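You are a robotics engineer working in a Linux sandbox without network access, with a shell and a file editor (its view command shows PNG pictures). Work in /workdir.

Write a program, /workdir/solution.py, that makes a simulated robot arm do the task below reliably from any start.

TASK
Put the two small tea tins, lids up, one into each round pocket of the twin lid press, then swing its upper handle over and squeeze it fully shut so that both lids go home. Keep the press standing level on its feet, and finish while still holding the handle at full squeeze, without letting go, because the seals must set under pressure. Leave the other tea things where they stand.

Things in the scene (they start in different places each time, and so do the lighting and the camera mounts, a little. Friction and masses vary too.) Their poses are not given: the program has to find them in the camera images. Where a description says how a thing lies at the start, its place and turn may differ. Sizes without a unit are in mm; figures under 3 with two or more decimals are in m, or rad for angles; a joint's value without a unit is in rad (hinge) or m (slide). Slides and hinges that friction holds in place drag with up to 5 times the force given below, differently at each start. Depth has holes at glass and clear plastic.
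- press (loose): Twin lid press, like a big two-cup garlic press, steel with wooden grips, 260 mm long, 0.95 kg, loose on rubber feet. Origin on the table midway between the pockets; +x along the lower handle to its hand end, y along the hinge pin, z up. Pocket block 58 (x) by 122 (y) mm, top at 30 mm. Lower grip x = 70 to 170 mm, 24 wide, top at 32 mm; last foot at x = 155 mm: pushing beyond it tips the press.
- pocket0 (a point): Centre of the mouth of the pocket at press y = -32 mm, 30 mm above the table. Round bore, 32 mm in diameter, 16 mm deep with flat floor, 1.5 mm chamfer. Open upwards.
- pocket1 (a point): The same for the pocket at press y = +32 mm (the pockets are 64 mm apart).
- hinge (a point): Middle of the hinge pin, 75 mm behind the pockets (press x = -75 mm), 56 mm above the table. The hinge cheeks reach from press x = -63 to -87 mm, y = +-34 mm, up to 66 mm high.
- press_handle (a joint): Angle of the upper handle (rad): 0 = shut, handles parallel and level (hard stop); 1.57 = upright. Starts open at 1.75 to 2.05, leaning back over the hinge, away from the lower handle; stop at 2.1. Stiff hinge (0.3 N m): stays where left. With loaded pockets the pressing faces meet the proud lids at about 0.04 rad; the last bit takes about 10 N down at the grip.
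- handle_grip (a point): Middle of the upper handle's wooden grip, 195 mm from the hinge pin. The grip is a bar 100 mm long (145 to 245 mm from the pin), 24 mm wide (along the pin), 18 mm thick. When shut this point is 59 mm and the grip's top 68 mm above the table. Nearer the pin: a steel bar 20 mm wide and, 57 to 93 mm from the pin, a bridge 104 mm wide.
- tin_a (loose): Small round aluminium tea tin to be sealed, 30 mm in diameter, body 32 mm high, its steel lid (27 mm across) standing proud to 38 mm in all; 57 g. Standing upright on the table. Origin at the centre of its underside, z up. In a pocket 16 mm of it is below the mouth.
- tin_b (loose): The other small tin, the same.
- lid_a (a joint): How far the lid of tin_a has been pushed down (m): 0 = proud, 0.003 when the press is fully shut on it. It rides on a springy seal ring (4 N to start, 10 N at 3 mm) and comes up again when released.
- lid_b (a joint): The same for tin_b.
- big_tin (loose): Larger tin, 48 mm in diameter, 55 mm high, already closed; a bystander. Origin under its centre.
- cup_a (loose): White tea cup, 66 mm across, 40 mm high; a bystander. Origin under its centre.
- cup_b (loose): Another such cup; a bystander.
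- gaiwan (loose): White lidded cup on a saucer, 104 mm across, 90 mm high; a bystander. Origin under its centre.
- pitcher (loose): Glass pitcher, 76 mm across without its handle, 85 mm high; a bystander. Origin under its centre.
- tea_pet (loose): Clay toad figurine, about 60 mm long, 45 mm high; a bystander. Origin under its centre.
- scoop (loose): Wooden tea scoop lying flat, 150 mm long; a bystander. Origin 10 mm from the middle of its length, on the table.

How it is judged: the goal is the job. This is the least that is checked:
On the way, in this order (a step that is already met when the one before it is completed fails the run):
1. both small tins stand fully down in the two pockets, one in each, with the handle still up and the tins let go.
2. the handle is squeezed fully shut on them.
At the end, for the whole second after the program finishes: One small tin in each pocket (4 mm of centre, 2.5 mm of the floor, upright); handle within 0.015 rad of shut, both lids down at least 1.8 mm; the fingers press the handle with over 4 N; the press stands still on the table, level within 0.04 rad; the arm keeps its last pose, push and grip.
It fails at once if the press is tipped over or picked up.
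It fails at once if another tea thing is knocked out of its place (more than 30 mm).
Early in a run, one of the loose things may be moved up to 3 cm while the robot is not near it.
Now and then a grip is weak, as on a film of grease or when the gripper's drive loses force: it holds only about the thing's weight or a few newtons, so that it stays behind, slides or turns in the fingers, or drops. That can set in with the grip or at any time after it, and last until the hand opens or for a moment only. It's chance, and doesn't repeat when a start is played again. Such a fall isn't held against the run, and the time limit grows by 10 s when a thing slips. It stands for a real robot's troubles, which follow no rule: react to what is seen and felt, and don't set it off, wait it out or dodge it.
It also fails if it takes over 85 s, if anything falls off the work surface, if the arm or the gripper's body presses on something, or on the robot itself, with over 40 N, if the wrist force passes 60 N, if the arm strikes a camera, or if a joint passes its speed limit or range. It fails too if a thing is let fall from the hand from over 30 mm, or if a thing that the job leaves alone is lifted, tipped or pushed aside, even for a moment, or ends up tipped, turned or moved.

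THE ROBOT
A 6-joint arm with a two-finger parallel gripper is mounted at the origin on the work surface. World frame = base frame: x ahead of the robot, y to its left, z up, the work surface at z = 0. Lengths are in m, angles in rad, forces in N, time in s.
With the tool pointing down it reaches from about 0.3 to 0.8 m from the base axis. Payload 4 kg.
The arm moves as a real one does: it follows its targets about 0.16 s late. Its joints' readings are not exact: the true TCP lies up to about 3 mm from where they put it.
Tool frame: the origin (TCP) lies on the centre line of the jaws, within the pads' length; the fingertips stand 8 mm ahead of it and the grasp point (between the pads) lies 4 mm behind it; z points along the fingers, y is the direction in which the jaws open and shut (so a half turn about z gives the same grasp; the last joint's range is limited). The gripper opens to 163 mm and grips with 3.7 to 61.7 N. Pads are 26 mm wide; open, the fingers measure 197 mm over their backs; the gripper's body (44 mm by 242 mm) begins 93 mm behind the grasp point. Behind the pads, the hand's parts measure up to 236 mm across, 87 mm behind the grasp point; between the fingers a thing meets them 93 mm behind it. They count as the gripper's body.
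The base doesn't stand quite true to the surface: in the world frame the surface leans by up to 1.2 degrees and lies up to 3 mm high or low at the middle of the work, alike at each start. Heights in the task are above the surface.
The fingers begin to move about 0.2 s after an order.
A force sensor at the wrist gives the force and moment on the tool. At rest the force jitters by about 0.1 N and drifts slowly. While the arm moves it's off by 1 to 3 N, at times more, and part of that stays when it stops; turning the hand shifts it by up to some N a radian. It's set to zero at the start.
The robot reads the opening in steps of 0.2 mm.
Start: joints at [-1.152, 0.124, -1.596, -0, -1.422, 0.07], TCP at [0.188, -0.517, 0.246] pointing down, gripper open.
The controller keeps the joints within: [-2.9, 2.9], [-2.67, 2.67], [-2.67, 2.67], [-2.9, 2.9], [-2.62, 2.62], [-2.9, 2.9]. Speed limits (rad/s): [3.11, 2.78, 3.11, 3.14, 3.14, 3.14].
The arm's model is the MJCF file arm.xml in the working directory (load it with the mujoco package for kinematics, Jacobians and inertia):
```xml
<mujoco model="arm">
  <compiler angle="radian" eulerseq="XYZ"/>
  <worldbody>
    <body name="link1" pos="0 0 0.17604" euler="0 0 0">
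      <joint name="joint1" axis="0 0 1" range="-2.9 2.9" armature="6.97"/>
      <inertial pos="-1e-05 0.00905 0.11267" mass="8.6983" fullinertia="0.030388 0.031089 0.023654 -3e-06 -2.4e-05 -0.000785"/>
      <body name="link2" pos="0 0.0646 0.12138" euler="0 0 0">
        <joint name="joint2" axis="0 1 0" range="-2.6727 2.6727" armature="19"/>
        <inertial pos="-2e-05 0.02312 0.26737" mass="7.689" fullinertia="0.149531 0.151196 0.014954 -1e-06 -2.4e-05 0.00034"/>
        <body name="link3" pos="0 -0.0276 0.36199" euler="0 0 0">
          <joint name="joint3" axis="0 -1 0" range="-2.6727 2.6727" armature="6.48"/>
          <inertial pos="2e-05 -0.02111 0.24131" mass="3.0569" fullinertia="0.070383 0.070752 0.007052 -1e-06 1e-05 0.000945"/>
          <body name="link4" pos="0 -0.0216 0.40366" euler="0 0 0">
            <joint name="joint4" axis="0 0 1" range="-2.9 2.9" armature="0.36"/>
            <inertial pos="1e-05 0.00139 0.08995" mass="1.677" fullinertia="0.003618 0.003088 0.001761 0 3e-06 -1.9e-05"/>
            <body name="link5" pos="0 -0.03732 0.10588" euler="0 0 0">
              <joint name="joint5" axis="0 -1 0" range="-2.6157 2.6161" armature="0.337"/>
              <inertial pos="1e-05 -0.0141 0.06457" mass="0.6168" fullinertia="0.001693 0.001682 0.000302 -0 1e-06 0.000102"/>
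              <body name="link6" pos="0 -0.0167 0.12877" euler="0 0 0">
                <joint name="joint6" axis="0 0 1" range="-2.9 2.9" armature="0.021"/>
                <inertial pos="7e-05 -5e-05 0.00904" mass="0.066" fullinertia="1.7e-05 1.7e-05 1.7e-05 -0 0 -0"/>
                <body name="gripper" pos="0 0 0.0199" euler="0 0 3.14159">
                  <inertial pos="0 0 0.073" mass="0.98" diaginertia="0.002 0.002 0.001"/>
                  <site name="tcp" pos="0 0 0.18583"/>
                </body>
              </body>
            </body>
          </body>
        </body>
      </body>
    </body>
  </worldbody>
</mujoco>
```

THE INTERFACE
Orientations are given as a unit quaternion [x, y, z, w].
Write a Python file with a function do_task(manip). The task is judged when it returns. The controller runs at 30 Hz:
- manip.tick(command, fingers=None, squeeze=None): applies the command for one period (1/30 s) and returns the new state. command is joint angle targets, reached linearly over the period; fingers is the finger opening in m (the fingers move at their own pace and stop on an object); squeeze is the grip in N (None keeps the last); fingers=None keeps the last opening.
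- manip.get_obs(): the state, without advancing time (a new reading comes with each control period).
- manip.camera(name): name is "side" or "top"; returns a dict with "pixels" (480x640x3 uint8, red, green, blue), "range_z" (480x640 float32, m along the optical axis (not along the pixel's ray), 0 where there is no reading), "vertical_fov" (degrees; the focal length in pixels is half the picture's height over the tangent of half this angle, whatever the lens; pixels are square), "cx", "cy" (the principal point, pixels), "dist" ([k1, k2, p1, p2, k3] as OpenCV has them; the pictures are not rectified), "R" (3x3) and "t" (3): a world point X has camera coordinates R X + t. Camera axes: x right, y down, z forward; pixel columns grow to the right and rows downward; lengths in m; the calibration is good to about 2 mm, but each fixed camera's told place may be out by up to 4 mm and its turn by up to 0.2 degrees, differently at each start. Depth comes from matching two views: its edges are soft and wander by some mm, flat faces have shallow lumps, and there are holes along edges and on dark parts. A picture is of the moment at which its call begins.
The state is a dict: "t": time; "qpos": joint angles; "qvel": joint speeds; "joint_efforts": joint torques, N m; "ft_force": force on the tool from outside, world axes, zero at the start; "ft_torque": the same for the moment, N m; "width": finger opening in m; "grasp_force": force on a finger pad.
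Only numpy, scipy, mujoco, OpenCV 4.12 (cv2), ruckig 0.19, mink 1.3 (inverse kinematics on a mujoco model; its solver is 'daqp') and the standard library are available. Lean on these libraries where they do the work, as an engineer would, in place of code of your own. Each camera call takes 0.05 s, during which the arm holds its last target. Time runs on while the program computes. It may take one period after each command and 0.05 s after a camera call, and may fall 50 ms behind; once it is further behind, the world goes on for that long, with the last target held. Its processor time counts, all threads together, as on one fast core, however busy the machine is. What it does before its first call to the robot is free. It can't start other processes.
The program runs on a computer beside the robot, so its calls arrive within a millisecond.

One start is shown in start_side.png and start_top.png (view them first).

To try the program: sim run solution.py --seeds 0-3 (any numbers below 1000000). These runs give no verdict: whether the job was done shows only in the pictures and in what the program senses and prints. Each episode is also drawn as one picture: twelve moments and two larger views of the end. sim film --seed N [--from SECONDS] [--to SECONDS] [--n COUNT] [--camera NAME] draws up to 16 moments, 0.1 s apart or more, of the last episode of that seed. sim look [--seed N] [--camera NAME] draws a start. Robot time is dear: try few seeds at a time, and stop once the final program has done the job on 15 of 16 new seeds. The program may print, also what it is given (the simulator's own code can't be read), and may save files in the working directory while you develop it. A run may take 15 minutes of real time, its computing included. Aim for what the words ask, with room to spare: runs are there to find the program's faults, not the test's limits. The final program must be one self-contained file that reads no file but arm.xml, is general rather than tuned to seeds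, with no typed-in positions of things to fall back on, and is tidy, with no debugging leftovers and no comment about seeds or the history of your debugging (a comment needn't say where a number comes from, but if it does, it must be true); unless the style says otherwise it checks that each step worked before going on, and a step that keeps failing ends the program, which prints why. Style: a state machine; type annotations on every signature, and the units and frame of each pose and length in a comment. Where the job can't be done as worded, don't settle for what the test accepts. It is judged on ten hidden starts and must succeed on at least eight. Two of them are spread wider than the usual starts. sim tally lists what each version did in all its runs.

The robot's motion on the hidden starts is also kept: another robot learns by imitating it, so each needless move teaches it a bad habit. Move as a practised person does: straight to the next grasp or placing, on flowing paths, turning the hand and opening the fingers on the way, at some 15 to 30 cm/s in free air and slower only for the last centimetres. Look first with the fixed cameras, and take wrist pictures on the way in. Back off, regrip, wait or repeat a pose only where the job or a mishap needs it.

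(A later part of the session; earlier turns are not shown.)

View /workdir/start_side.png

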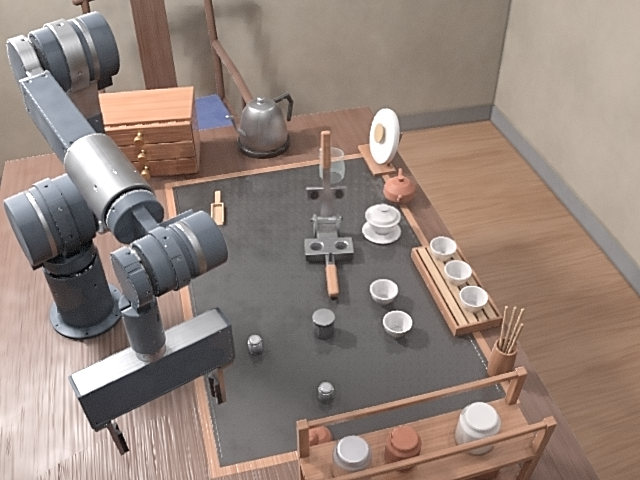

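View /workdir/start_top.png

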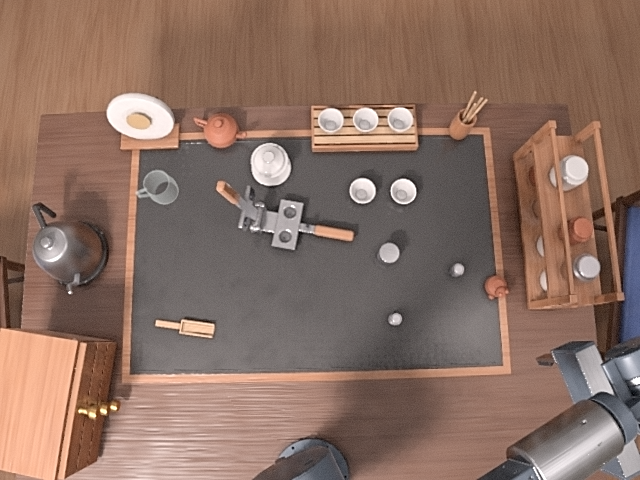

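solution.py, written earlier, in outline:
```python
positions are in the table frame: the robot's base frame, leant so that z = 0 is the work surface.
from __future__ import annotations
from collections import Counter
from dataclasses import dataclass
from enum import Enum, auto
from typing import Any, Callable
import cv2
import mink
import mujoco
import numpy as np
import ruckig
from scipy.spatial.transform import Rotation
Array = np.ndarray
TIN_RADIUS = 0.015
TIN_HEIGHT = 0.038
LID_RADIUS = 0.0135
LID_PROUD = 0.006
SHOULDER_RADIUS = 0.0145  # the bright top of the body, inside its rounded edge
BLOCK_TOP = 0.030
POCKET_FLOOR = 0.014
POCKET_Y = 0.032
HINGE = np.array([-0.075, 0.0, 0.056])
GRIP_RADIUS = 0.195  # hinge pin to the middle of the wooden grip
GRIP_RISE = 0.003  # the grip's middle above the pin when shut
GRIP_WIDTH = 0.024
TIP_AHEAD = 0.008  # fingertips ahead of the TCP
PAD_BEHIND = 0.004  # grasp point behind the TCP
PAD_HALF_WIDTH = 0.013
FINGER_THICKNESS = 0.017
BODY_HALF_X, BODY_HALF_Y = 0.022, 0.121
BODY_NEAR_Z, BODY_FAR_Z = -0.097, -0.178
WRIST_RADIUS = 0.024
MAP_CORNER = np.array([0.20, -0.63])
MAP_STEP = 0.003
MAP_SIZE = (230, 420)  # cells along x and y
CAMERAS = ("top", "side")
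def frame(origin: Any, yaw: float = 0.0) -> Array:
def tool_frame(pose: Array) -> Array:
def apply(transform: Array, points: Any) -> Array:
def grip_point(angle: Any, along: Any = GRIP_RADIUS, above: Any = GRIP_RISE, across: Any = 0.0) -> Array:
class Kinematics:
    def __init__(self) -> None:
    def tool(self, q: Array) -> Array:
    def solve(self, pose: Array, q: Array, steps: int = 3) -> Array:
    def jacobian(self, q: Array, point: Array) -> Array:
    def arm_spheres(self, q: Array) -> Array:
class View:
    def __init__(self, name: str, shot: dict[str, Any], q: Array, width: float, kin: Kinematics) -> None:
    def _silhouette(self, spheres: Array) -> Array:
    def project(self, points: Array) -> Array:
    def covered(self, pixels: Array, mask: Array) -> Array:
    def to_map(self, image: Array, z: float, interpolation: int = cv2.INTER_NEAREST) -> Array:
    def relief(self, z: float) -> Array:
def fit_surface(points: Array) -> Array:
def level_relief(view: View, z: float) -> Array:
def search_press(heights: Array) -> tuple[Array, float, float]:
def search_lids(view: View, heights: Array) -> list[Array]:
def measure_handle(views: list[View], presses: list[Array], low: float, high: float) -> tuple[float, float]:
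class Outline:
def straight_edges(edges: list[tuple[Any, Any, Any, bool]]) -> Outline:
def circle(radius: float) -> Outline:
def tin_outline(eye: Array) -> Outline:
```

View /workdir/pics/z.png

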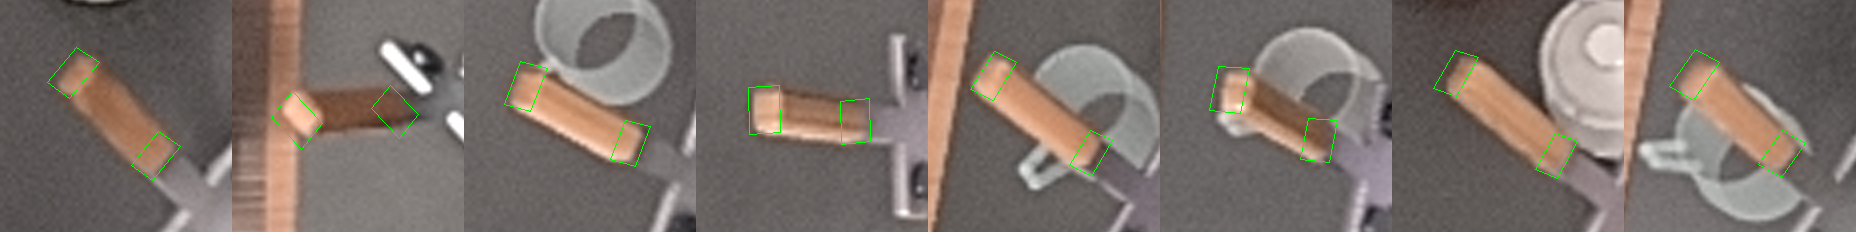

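```bash
cd /workdir; cat > lg.py <<'E'
import sys,pickle
from solution import *
np.set_printoptions(precision=1,suppress=True,linewidth=200,floatmode='fixed')
d=pickle.load(open(sys.argv[1],'rb'));k=Kinematics();k.table=d['table'];P=np.linalg.inv(d['press'])
t0,t1,st=float(sys.argv[2]),float(sys.argv[3]),int(sys.argv[4])
for tag,q,o,pose,arc in [l for l in d['log'] if t0<=l[2]['t']<=t1][::st]:
    p=k.tool(o['qpos'])[:3,3]
    print(tag[:7],'%.2f'%o['t'],apply(P,pose[:3])*1e3,P[:3,:3]@(p-pose[:3])*1e3,'F',P[:3,:3]@k.table[:3,:3].T@o['ft_force'],'M',P[:3,:3]@o['ft_torque']*100,'%.1f %.1f'%(o['width']*1e3,o['grasp_force']),arc*1e3 if arc.any() else '')
E
python lg.py data/r53837.pkl 2.2 3.2 2;python lg.py data/r53837.pkl 5.0 7.8 1
```

```text
reach_t 2.22 [ 443.6 -217.0   36.9] [ 1.1  0.4 19.3] F [-0.4  0.6  0.2] M [ 5.2  1.2 -0.8] 54.0 0.0 
reach_t 2.28 [ 443.6 -217.0   31.3] [ 0.5 -0.4 15.6] F [-0.0  0.2 -0.1] M [ 5.3  0.3 -1.4] 54.0 0.0 
reach_t 2.35 [ 443.6 -217.0   28.7] [ 0.1 -1.1  9.9] F [-0.0 -0.3 -0.3] M [ 4.5  0.8 -1.0] 54.0 0.0 
reach_t 2.42 [ 443.6 -217.0   28.2] [-0.2 -1.6  4.3] F [ 0.8  0.1 -0.6] M [ 4.2  1.8 -1.1] 54.0 0.0 
grip_ti 2.48 [ 443.6 -217.0   28.2] [-0.3 -1.6  0.9] F [ 0.3  0.5 -0.4] M [ 4.6  1.7 -1.0] 54.0 0.0 
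grip_ti 2.55 [ 443.6 -217.0   28.2] [-0.1 -1.1 -0.0] F [ 0.0  0.4 -0.1] M [ 3.8  1.0 -1.3] 54.0 0.0 
grip_ti 2.67 [ 443.6 -217.0   28.2] [ 0.2 -0.3 -0.0] F [0.0 0.5 0.2] M [ 4.9  0.2 -1.8] 53.3 0.0 
grip_ti 2.78 [ 443.6 -217.0   28.2] [ 0.3 -0.1 -0.0] F [0.1 0.4 0.1] M [ 4.2 -0.1 -1.6] 35.8 0.0 
grip_ti 2.85 [ 443.6 -217.0   28.2] [ 0.2  0.0 -0.0] F [0.3 0.3 0.9] M [ 1.8 -3.8 -1.2] 28.7 15.0 
carry_t 2.92 [ 443.6 -217.0   28.2] [ 0.1  0.1 -0.0] F [0.3 0.4 0.8] M [ 0.8 -4.7 -0.9] 28.7 15.0 
carry_t 2.98 [ 443.6 -217.0   29.0] [ 0.1  0.1 -0.8] F [0.4 0.4 0.9] M [ 0.7 -4.7 -0.5] 28.7 15.0 
carry_t 3.05 [ 443.6 -217.0   32.0] [ 0.0  0.1 -3.9] F [ 0.1  0.4 -0.3] M [ 3.0 -1.4 -1.1] 28.7 15.0 
carry_t 3.12 [ 443.6 -217.0   38.6] [ 0.1  0.3 -9.9] F [ 0.3  0.6 -0.9] M [ 6.8 -1.2 -0.8] 28.7 15.0 
carry_t 3.18 [ 443.6 -217.0   48.6] [ -0.4  -1.0 -17.8] F [ 0.5  0.9 -0.7] M [ 6.3 -1.7 -1.8] 28.7 15.0 
carry_t 5.02 [ 49.5   5.1 100.1] [ 39.8 -22.8   1.7] F [-0.7  0.1 -1.5] M [ 3.9 -0.7 -1.5] 28.7 15.0 
carry_t 5.05 [ 41.6   9.5 100.1] [ 39.0 -22.3   1.7] F [-1.2 -0.1 -1.1] M [ 3.1  0.3 -0.8] 28.7 15.0 
carry_t 5.08 [ 34.3  13.7 100.1] [ 37.7 -21.6   1.7] F [-1.8  0.2 -0.7] M [ 3.8  0.0 -1.0] 28.7 15.0 
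carry_t 5.12 [ 27.7  17.4 100.1] [ 35.7 -20.5   1.7] F [-1.1  1.0 -0.2] M [ 4.6  1.4 -1.3] 28.7 15.0 
carry_t 5.15 [ 22.0  20.6 100.1] [ 33.1 -19.0   1.7] F [-1.2  1.9  0.0] M [ 5.6  1.9 -0.7] 28.7 15.0 
carry_t 5.18 [ 17.1  23.3 100.1] [ 30.0 -17.2   1.6] F [0.2 1.4 0.4] M [ 5.0  3.5 -0.8] 28.7 15.0 
carry_t 5.22 [ 13.2  25.6 100.1] [ 26.4 -15.2   1.5] F [-0.1  1.2 -0.1] M [ 6.5  4.5 -1.0] 28.7 15.0 
carry_t 5.25 [ 10.1  27.3 100.1] [ 22.6 -13.1   1.3] F [-1.0  0.6  0.0] M [ 6.6  5.6 -1.4] 28.7 15.0 
carry_t 5.28 [  7.8  28.6 100.0] [ 18.7 -11.0   1.1] F [-0.5  1.1 -0.4] M [ 7.3  5.7 -1.7] 28.7 15.0 
carry_t 5.32 [ 6.4 29.4 99.8] [14.8 -8.8  1.0] F [-1.0  1.1 -0.5] M [ 7.3  6.5 -2.2] 28.7 15.0 
carry_t 5.35 [ 5.5 29.9 99.2] [11.1 -6.8  1.3] F [-1.7  0.9 -1.1] M [ 7.6  6.2 -1.4] 28.7 15.0 
carry_t 5.38 [ 5.1 30.1 98.1] [ 7.8 -5.1  2.2] F [-1.2  0.9 -1.1] M [ 6.9  6.2 -1.3] 28.7 15.0 
carry_t 5.42 [ 5.0 30.2 96.2] [ 5.0 -3.6  3.8] F [-0.8  1.2 -0.6] M [ 7.1  6.1 -1.3] 28.7 15.0 
carry_t 5.45 [ 4.9 30.2 93.7] [ 3.0 -2.4  6.0] F [-0.8  0.7 -1.2] M [ 6.3  4.8 -2.0] 28.7 15.0 
carry_t 5.48 [ 4.9 30.2 90.8] [ 1.6 -1.6  8.4] F [-0.5  1.1 -0.5] M [ 8.6  3.5 -2.0] 28.7 15.0 
carry_t 5.52 [ 4.9 30.2 85.1] [ 0.9 -1.3 13.2] F [-0.4  0.7 -0.1] M [ 8.6  3.3 -1.1] 28.7 15.0 
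carry_t 5.60 [ 4.9 30.2 76.7] [ 0.4 -0.7 17.8] F [-0.0  1.1 -0.5] M [ 5.3 -1.2 -1.8] 28.7 15.0 
carry_t 5.68 [ 4.8 30.3 71.4] [-0.3  1.1 17.7] F [ 0.2  0.9 -0.1] M [ 8.2  1.9 -0.8] 28.7 15.0 
carry_t 5.72 [ 4.4 30.4 69.0] [ 0.0  1.1 17.1] F [-0.7  0.7  0.3] M [ 6.5  0.8 -1.8] 28.7 15.0 
carry_t 5.75 [ 3.8 30.7 67.2] [ 0.7  0.6 15.5] F [-0.8  0.6 -0.0] M [ 4.8  0.3 -0.8] 28.7 15.0 
carry_t 5.78 [ 3.2 31.0 66.1] [ 1.5  0.1 13.0] F [-0.2  0.7  0.2] M [ 4.1 -0.4 -0.5] 28.7 15.0 
carry_t 5.82 [ 2.7 31.2 65.6] [ 2.1 -0.4 10.0] F [0.5 0.5 0.5] M [ 4.8 -1.0 -0.9] 28.7 15.0 
seat_ti 5.85 [ 2.5 31.3 64.7] [ 2.3 -0.8  7.7] F [0.4 1.0 0.2] M [ 5.2 -0.7 -1.3] 28.7 15.0 
seat_ti 5.88 [ 2.5 31.3 63.9] [ 2.2 -1.1  5.7] F [ 0.4  0.2 -0.6] M [ 3.7  0.0 -0.9] 28.7 15.0 
seat_ti 5.92 [ 2.5 31.3 63.2] [ 1.9 -1.1  4.3] F [ 0.1  0.2 -0.3] M [ 4.7  0.6 -1.4] 28.7 15.0 
seat_ti 5.95 [ 2.5 31.3 62.5] [ 1.5 -1.2  3.3] F [ 0.1  0.1 -0.7] M [ 4.6  1.0 -0.6] 28.7 15.0 
seat_ti 5.98 [ 2.5 31.3 61.7] [ 1.2 -1.1  2.7] F [ 0.1  0.4 -0.3] M [ 4.9  1.8 -0.7] 28.7 15.0 
seat_ti 6.02 [ 2.5 31.3 61.0] [ 0.9 -1.0  2.5] F [-0.1  0.4 -0.9] M [ 3.6  1.5 -0.1] 28.7 15.0 
seat_ti 6.05 [ 2.5 31.3 60.3] [ 0.7 -0.8  2.6] F [ 0.1  0.8 -0.6] M [ 5.3  0.7 -1.5] 28.7 15.0 
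seat_ti 6.08 [ 2.5 31.3 59.5] [ 0.5 -0.5  2.9] F [-0.0  0.7 -0.5] M [ 4.6  0.3 -1.6] 28.7 15.0 
seat_ti 6.12 [ 2.5 31.3 58.8] [ 0.2 -0.2  3.3] F [-0.2  0.5 -0.8] M [ 4.7  0.4 -1.3] 28.7 15.0 
seat_ti 6.15 [ 2.5 31.3 58.1] [0.1 0.1 3.7] F [-0.1  0.4 -0.4] M [ 4.3  0.2 -1.2] 28.7 15.0 
seat_ti 6.18 [ 2.5 31.3 57.3] [-0.1  0.3  4.1] F [ 0.3  0.6 -0.4] M [ 4.2  0.1 -1.4] 28.7 15.0 
seat_ti 6.22 [ 2.5 31.3 56.6] [-0.2  0.6  4.4] F [ 0.0  0.3 -0.2] M [ 4.6 -0.5 -1.0] 28.7 15.0 
seat_ti 6.25 [ 2.5 31.3 55.9] [-0.3  0.7  4.6] F [-0.0  0.5 -0.4] M [ 4.7 -0.1 -1.3] 28.7 15.0 
seat_ti 6.28 [ 2.5 31.3 55.1] [-0.3  0.8  4.6] F [-0.1  0.3 -0.4] M [ 5.2 -0.2 -1.7] 28.7 15.0 
seat_ti 6.32 [ 2.5 31.3 54.4] [-0.3  0.7  4.5] F [-0.1  0.1 -0.6] M [ 4.8  0.4 -0.7] 28.7 15.0 
seat_ti 6.35 [ 2.5 31.3 53.7] [-0.2  0.6  4.3] F [ 0.2  0.7 -0.6] M [ 4.3  0.4 -0.9] 28.7 15.0 
seat_ti 6.38 [ 2.5 31.3 52.9] [-0.2  0.4  4.1] F [-0.2  0.4 -0.6] M [ 4.5  0.1 -0.6] 28.7 15.0 
seat_ti 6.42 [ 2.5 31.3 52.2] [-0.1  0.3  3.8] F [-0.2  0.6 -0.5] M [ 3.8  1.3 -0.6] 28.7 15.0 
seat_ti 6.45 [ 2.5 31.3 51.5] [-0.1  0.2  3.7] F [-0.0  0.5 -0.7] M [ 4.5  1.5 -0.4] 28.7 15.0 
seat_ti 6.48 [ 2.5 31.3 50.7] [-0.0  0.1  3.5] F [ 0.2  0.8 -0.6] M [ 5.8  0.9 -1.2] 28.7 15.0 
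seat_ti 6.52 [ 2.5 31.3 50.0] [-0.0  0.0  3.4] F [-0.0  0.8 -0.6] M [ 5.2  1.0 -0.7] 28.7 15.0 
seat_ti 6.55 [ 2.5 31.3 49.3] [0.0 0.0 3.4] F [ 0.1  0.5 -0.6] M [ 5.0  0.8 -1.0] 28.7 15.0 
seat_ti 6.58 [ 2.5 31.3 48.5] [0.0 0.0 3.4] F [ 0.0  0.6 -0.4] M [ 5.0 -0.2 -1.4] 28.7 15.0 
seat_ti 6.62 [ 2.5 31.3 47.8] [-0.0  0.0  3.3] F [-0.2  0.6 -0.7] M [ 4.3 -0.7 -1.3] 28.7 15.0 
seat_ti 6.65 [ 2.5 31.3 47.1] [-0.0  0.0  3.4] F [-0.1  0.9 -0.3] M [ 5.9 -0.3 -1.6] 28.7 15.0 
seat_ti 6.68 [ 2.5 31.3 46.3] [-0.0  0.1  3.4] F [-0.2  0.6 -0.3] M [ 5.8  0.5 -1.2] 28.7 15.0 
seat_ti 6.72 [ 2.5 31.3 45.6] [-0.0  0.1  3.4] F [ 0.2  0.4 -0.0] M [ 5.7 -0.3 -1.4] 28.7 15.0 
seat_ti 6.75 [ 2.5 31.3 44.9] [-0.0  0.1  3.4] F [ 0.5  0.7 -0.3] M [ 5.3  0.7 -1.2] 28.7 15.0 
seat_ti 6.78 [ 2.5 31.3 44.1] [-0.0  0.1  3.4] F [ 0.2  0.3 -0.4] M [ 4.7  0.2 -1.8] 28.7 15.0 
seat_ti 6.82 [ 2.5 31.3 43.4] [-0.0  0.0  3.4] F [ 0.0  0.5 -0.4] M [ 4.6  0.0 -1.5] 28.7 15.0 
seat_ti 6.85 [ 2.5 31.3 42.7] [-0.0  0.0  3.4] F [-0.2  0.8 -0.8] M [ 4.6  0.1 -1.1] 28.7 15.0 
seat_ti 6.88 [ 2.5 31.3 41.9] [-0.0  0.0  3.4] F [-0.3  0.6 -0.8] M [ 4.1  0.2 -0.7] 28.7 15.0 
seat_ti 6.92 [ 2.5 31.3 41.2] [-0.0  0.0  3.4] F [-0.0  0.5 -0.6] M [ 4.1  0.2 -0.9] 28.7 15.0 
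seat_ti 6.95 [ 2.5 31.3 40.5] [-0.0  0.0  3.3] F [-0.3  0.6 -0.8] M [ 4.8  1.6 -0.7] 28.7 15.0 
seat_ti 6.98 [ 2.5 31.3 39.7] [-0.0  0.0  3.3] F [-0.1  0.4 -0.6] M [ 3.8  0.0 -0.5] 28.7 15.0 
seat_ti 7.02 [ 2.5 31.3 39.0] [-0.0  0.1  3.7] F [ 1.7 -4.0 18.6] M [-142.7  -42.0    3.8] 28.7 21.7 
seat_ti 7.05 [ 2.4 31.3 42.7] [-0.0  0.0 -0.1] F [ 2.2 -5.2 30.8] M [-198.3  -51.2    4.4] 28.7 28.0 
seat_ti 7.08 [ 2.4 31.3 42.7] [-0.0  0.0 -0.1] F [ 2.2 -5.1 31.0] M [-197.3  -53.6    5.1] 28.7 28.1 
seat_ti 7.12 [ 2.4 31.3 42.7] [-0.0  0.0 -0.1] F [ 2.2 -5.2 30.9] M [-197.1  -53.2    4.6] 28.7 28.1 
seat_ti 7.15 [ 2.4 31.3 42.7] [-0.0  0.0 -0.1] F [ 2.2 -5.2 31.0] M [-196.6  -52.6    4.7] 28.7 28.1 
seat_ti 7.18 [ 2.4 31.3 42.7] [-0.0  0.0 -0.1] F [ 2.2 -5.2 30.9] M [-197.3  -52.2    4.8] 28.7 28.1 
seat_ti 7.22 [ 2.4 31.3 42.7] [-0.0  0.0 -0.1] F [ 2.3 -5.2 30.9] M [-196.9  -52.1    4.8] 28.7 28.1 
seat_ti 7.25 [ 2.4 31.3 42.7] [-0.1  0.8  0.0] F [ 8.1 16.2 20.4] M [ 293.3 -171.0   23.8] 30.9 10.0 
seat_ti 7.28 [ 2.4 31.3 42.7] [-0.3  2.4  0.2] F [ 5.5 16.6 17.1] M [ 290.5 -121.8   19.0] 35.3 8.4 
reach_t 7.37 [ 2.4 31.3 42.9] [-0.6  2.9  0.1] F [ 0.2 14.2 14.6] M [251.7  -8.2   1.8] 42.4 7.4 
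after 7.40 [ 1.8 34.3 43.0] [0.0 0.0 0.0] F [ 0.2 14.4 14.9] M [262.9  -5.0   0.2] 43.1 7.5 
after 7.43 [ 1.8 34.3 43.0] [0.0 0.0 0.0] F [ 0.1 15.4 14.5] M [262.9  -8.6   2.3] 43.4 7.2 
after 7.47 [ 1.8 34.3 43.0] [ 0.0 -0.0 -0.0] F [-0.1 14.5 15.5] M [255.3   0.2  -0.1] 43.7 8.1 
after 7.50 [ 1.8 34.3 43.0] [0.0 0.0 0.0] F [-0.0 15.8 14.3] M [268.9  -5.0   1.2] 43.7 7.1 
after 7.53 [ 1.8 34.3 43.0] [-0.0  0.0  0.0] F [-0.1 15.0 14.5] M [269.6  -2.0   1.0] 43.7 7.3 
after 7.57 [ 1.8 34.3 43.0] [-0.0  0.0  0.0] F [ 0.0 15.3 14.3] M [277.7  -4.9   1.4] 43.7 7.2 
after 7.60 [ 1.8 34.3 43.0] [-0.0  0.0  0.0] F [ 0.0 14.3 14.6] M [252.4  -6.3   1.1] 43.9 7.3 
after 7.63 [ 1.8 34.3 43.0] [-0.0  0.0  0.0] F [-0.0 14.5 14.7] M [257.5  -5.4   1.8] 43.9 7.4 
after 7.67 [ 1.8 34.3 43.0] [0.0 0.0 0.0] F [-0.1 14.5 14.6] M [258.7  -4.9   1.8] 43.9 7.4 
after 7.70 [ 1.8 34.3 43.0] [-0.0  0.0  0.0] F [ 0.0 14.6 14.6] M [259.0  -5.1   1.3] 43.9 7.4 
after 7.73 [ 1.8 34.3 43.0] [-0.0  0.0  0.0] F [-0.1 14.6 14.6] M [259.3  -5.1   1.7] 43.9 7.4 
after 7.77 [ 1.8 34.3 43.0] [-0.0  0.0  0.0] F [-0.0 14.6 14.6] M [259.4  -5.0   1.0] 43.9 7.4 
after 7.80 [ 1.8 34.3 43.0] [-0.0  0.0  0.0] F [-0.1 14.5 14.7] M [259.4  -4.5   1.3] 43.9 7.4
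```

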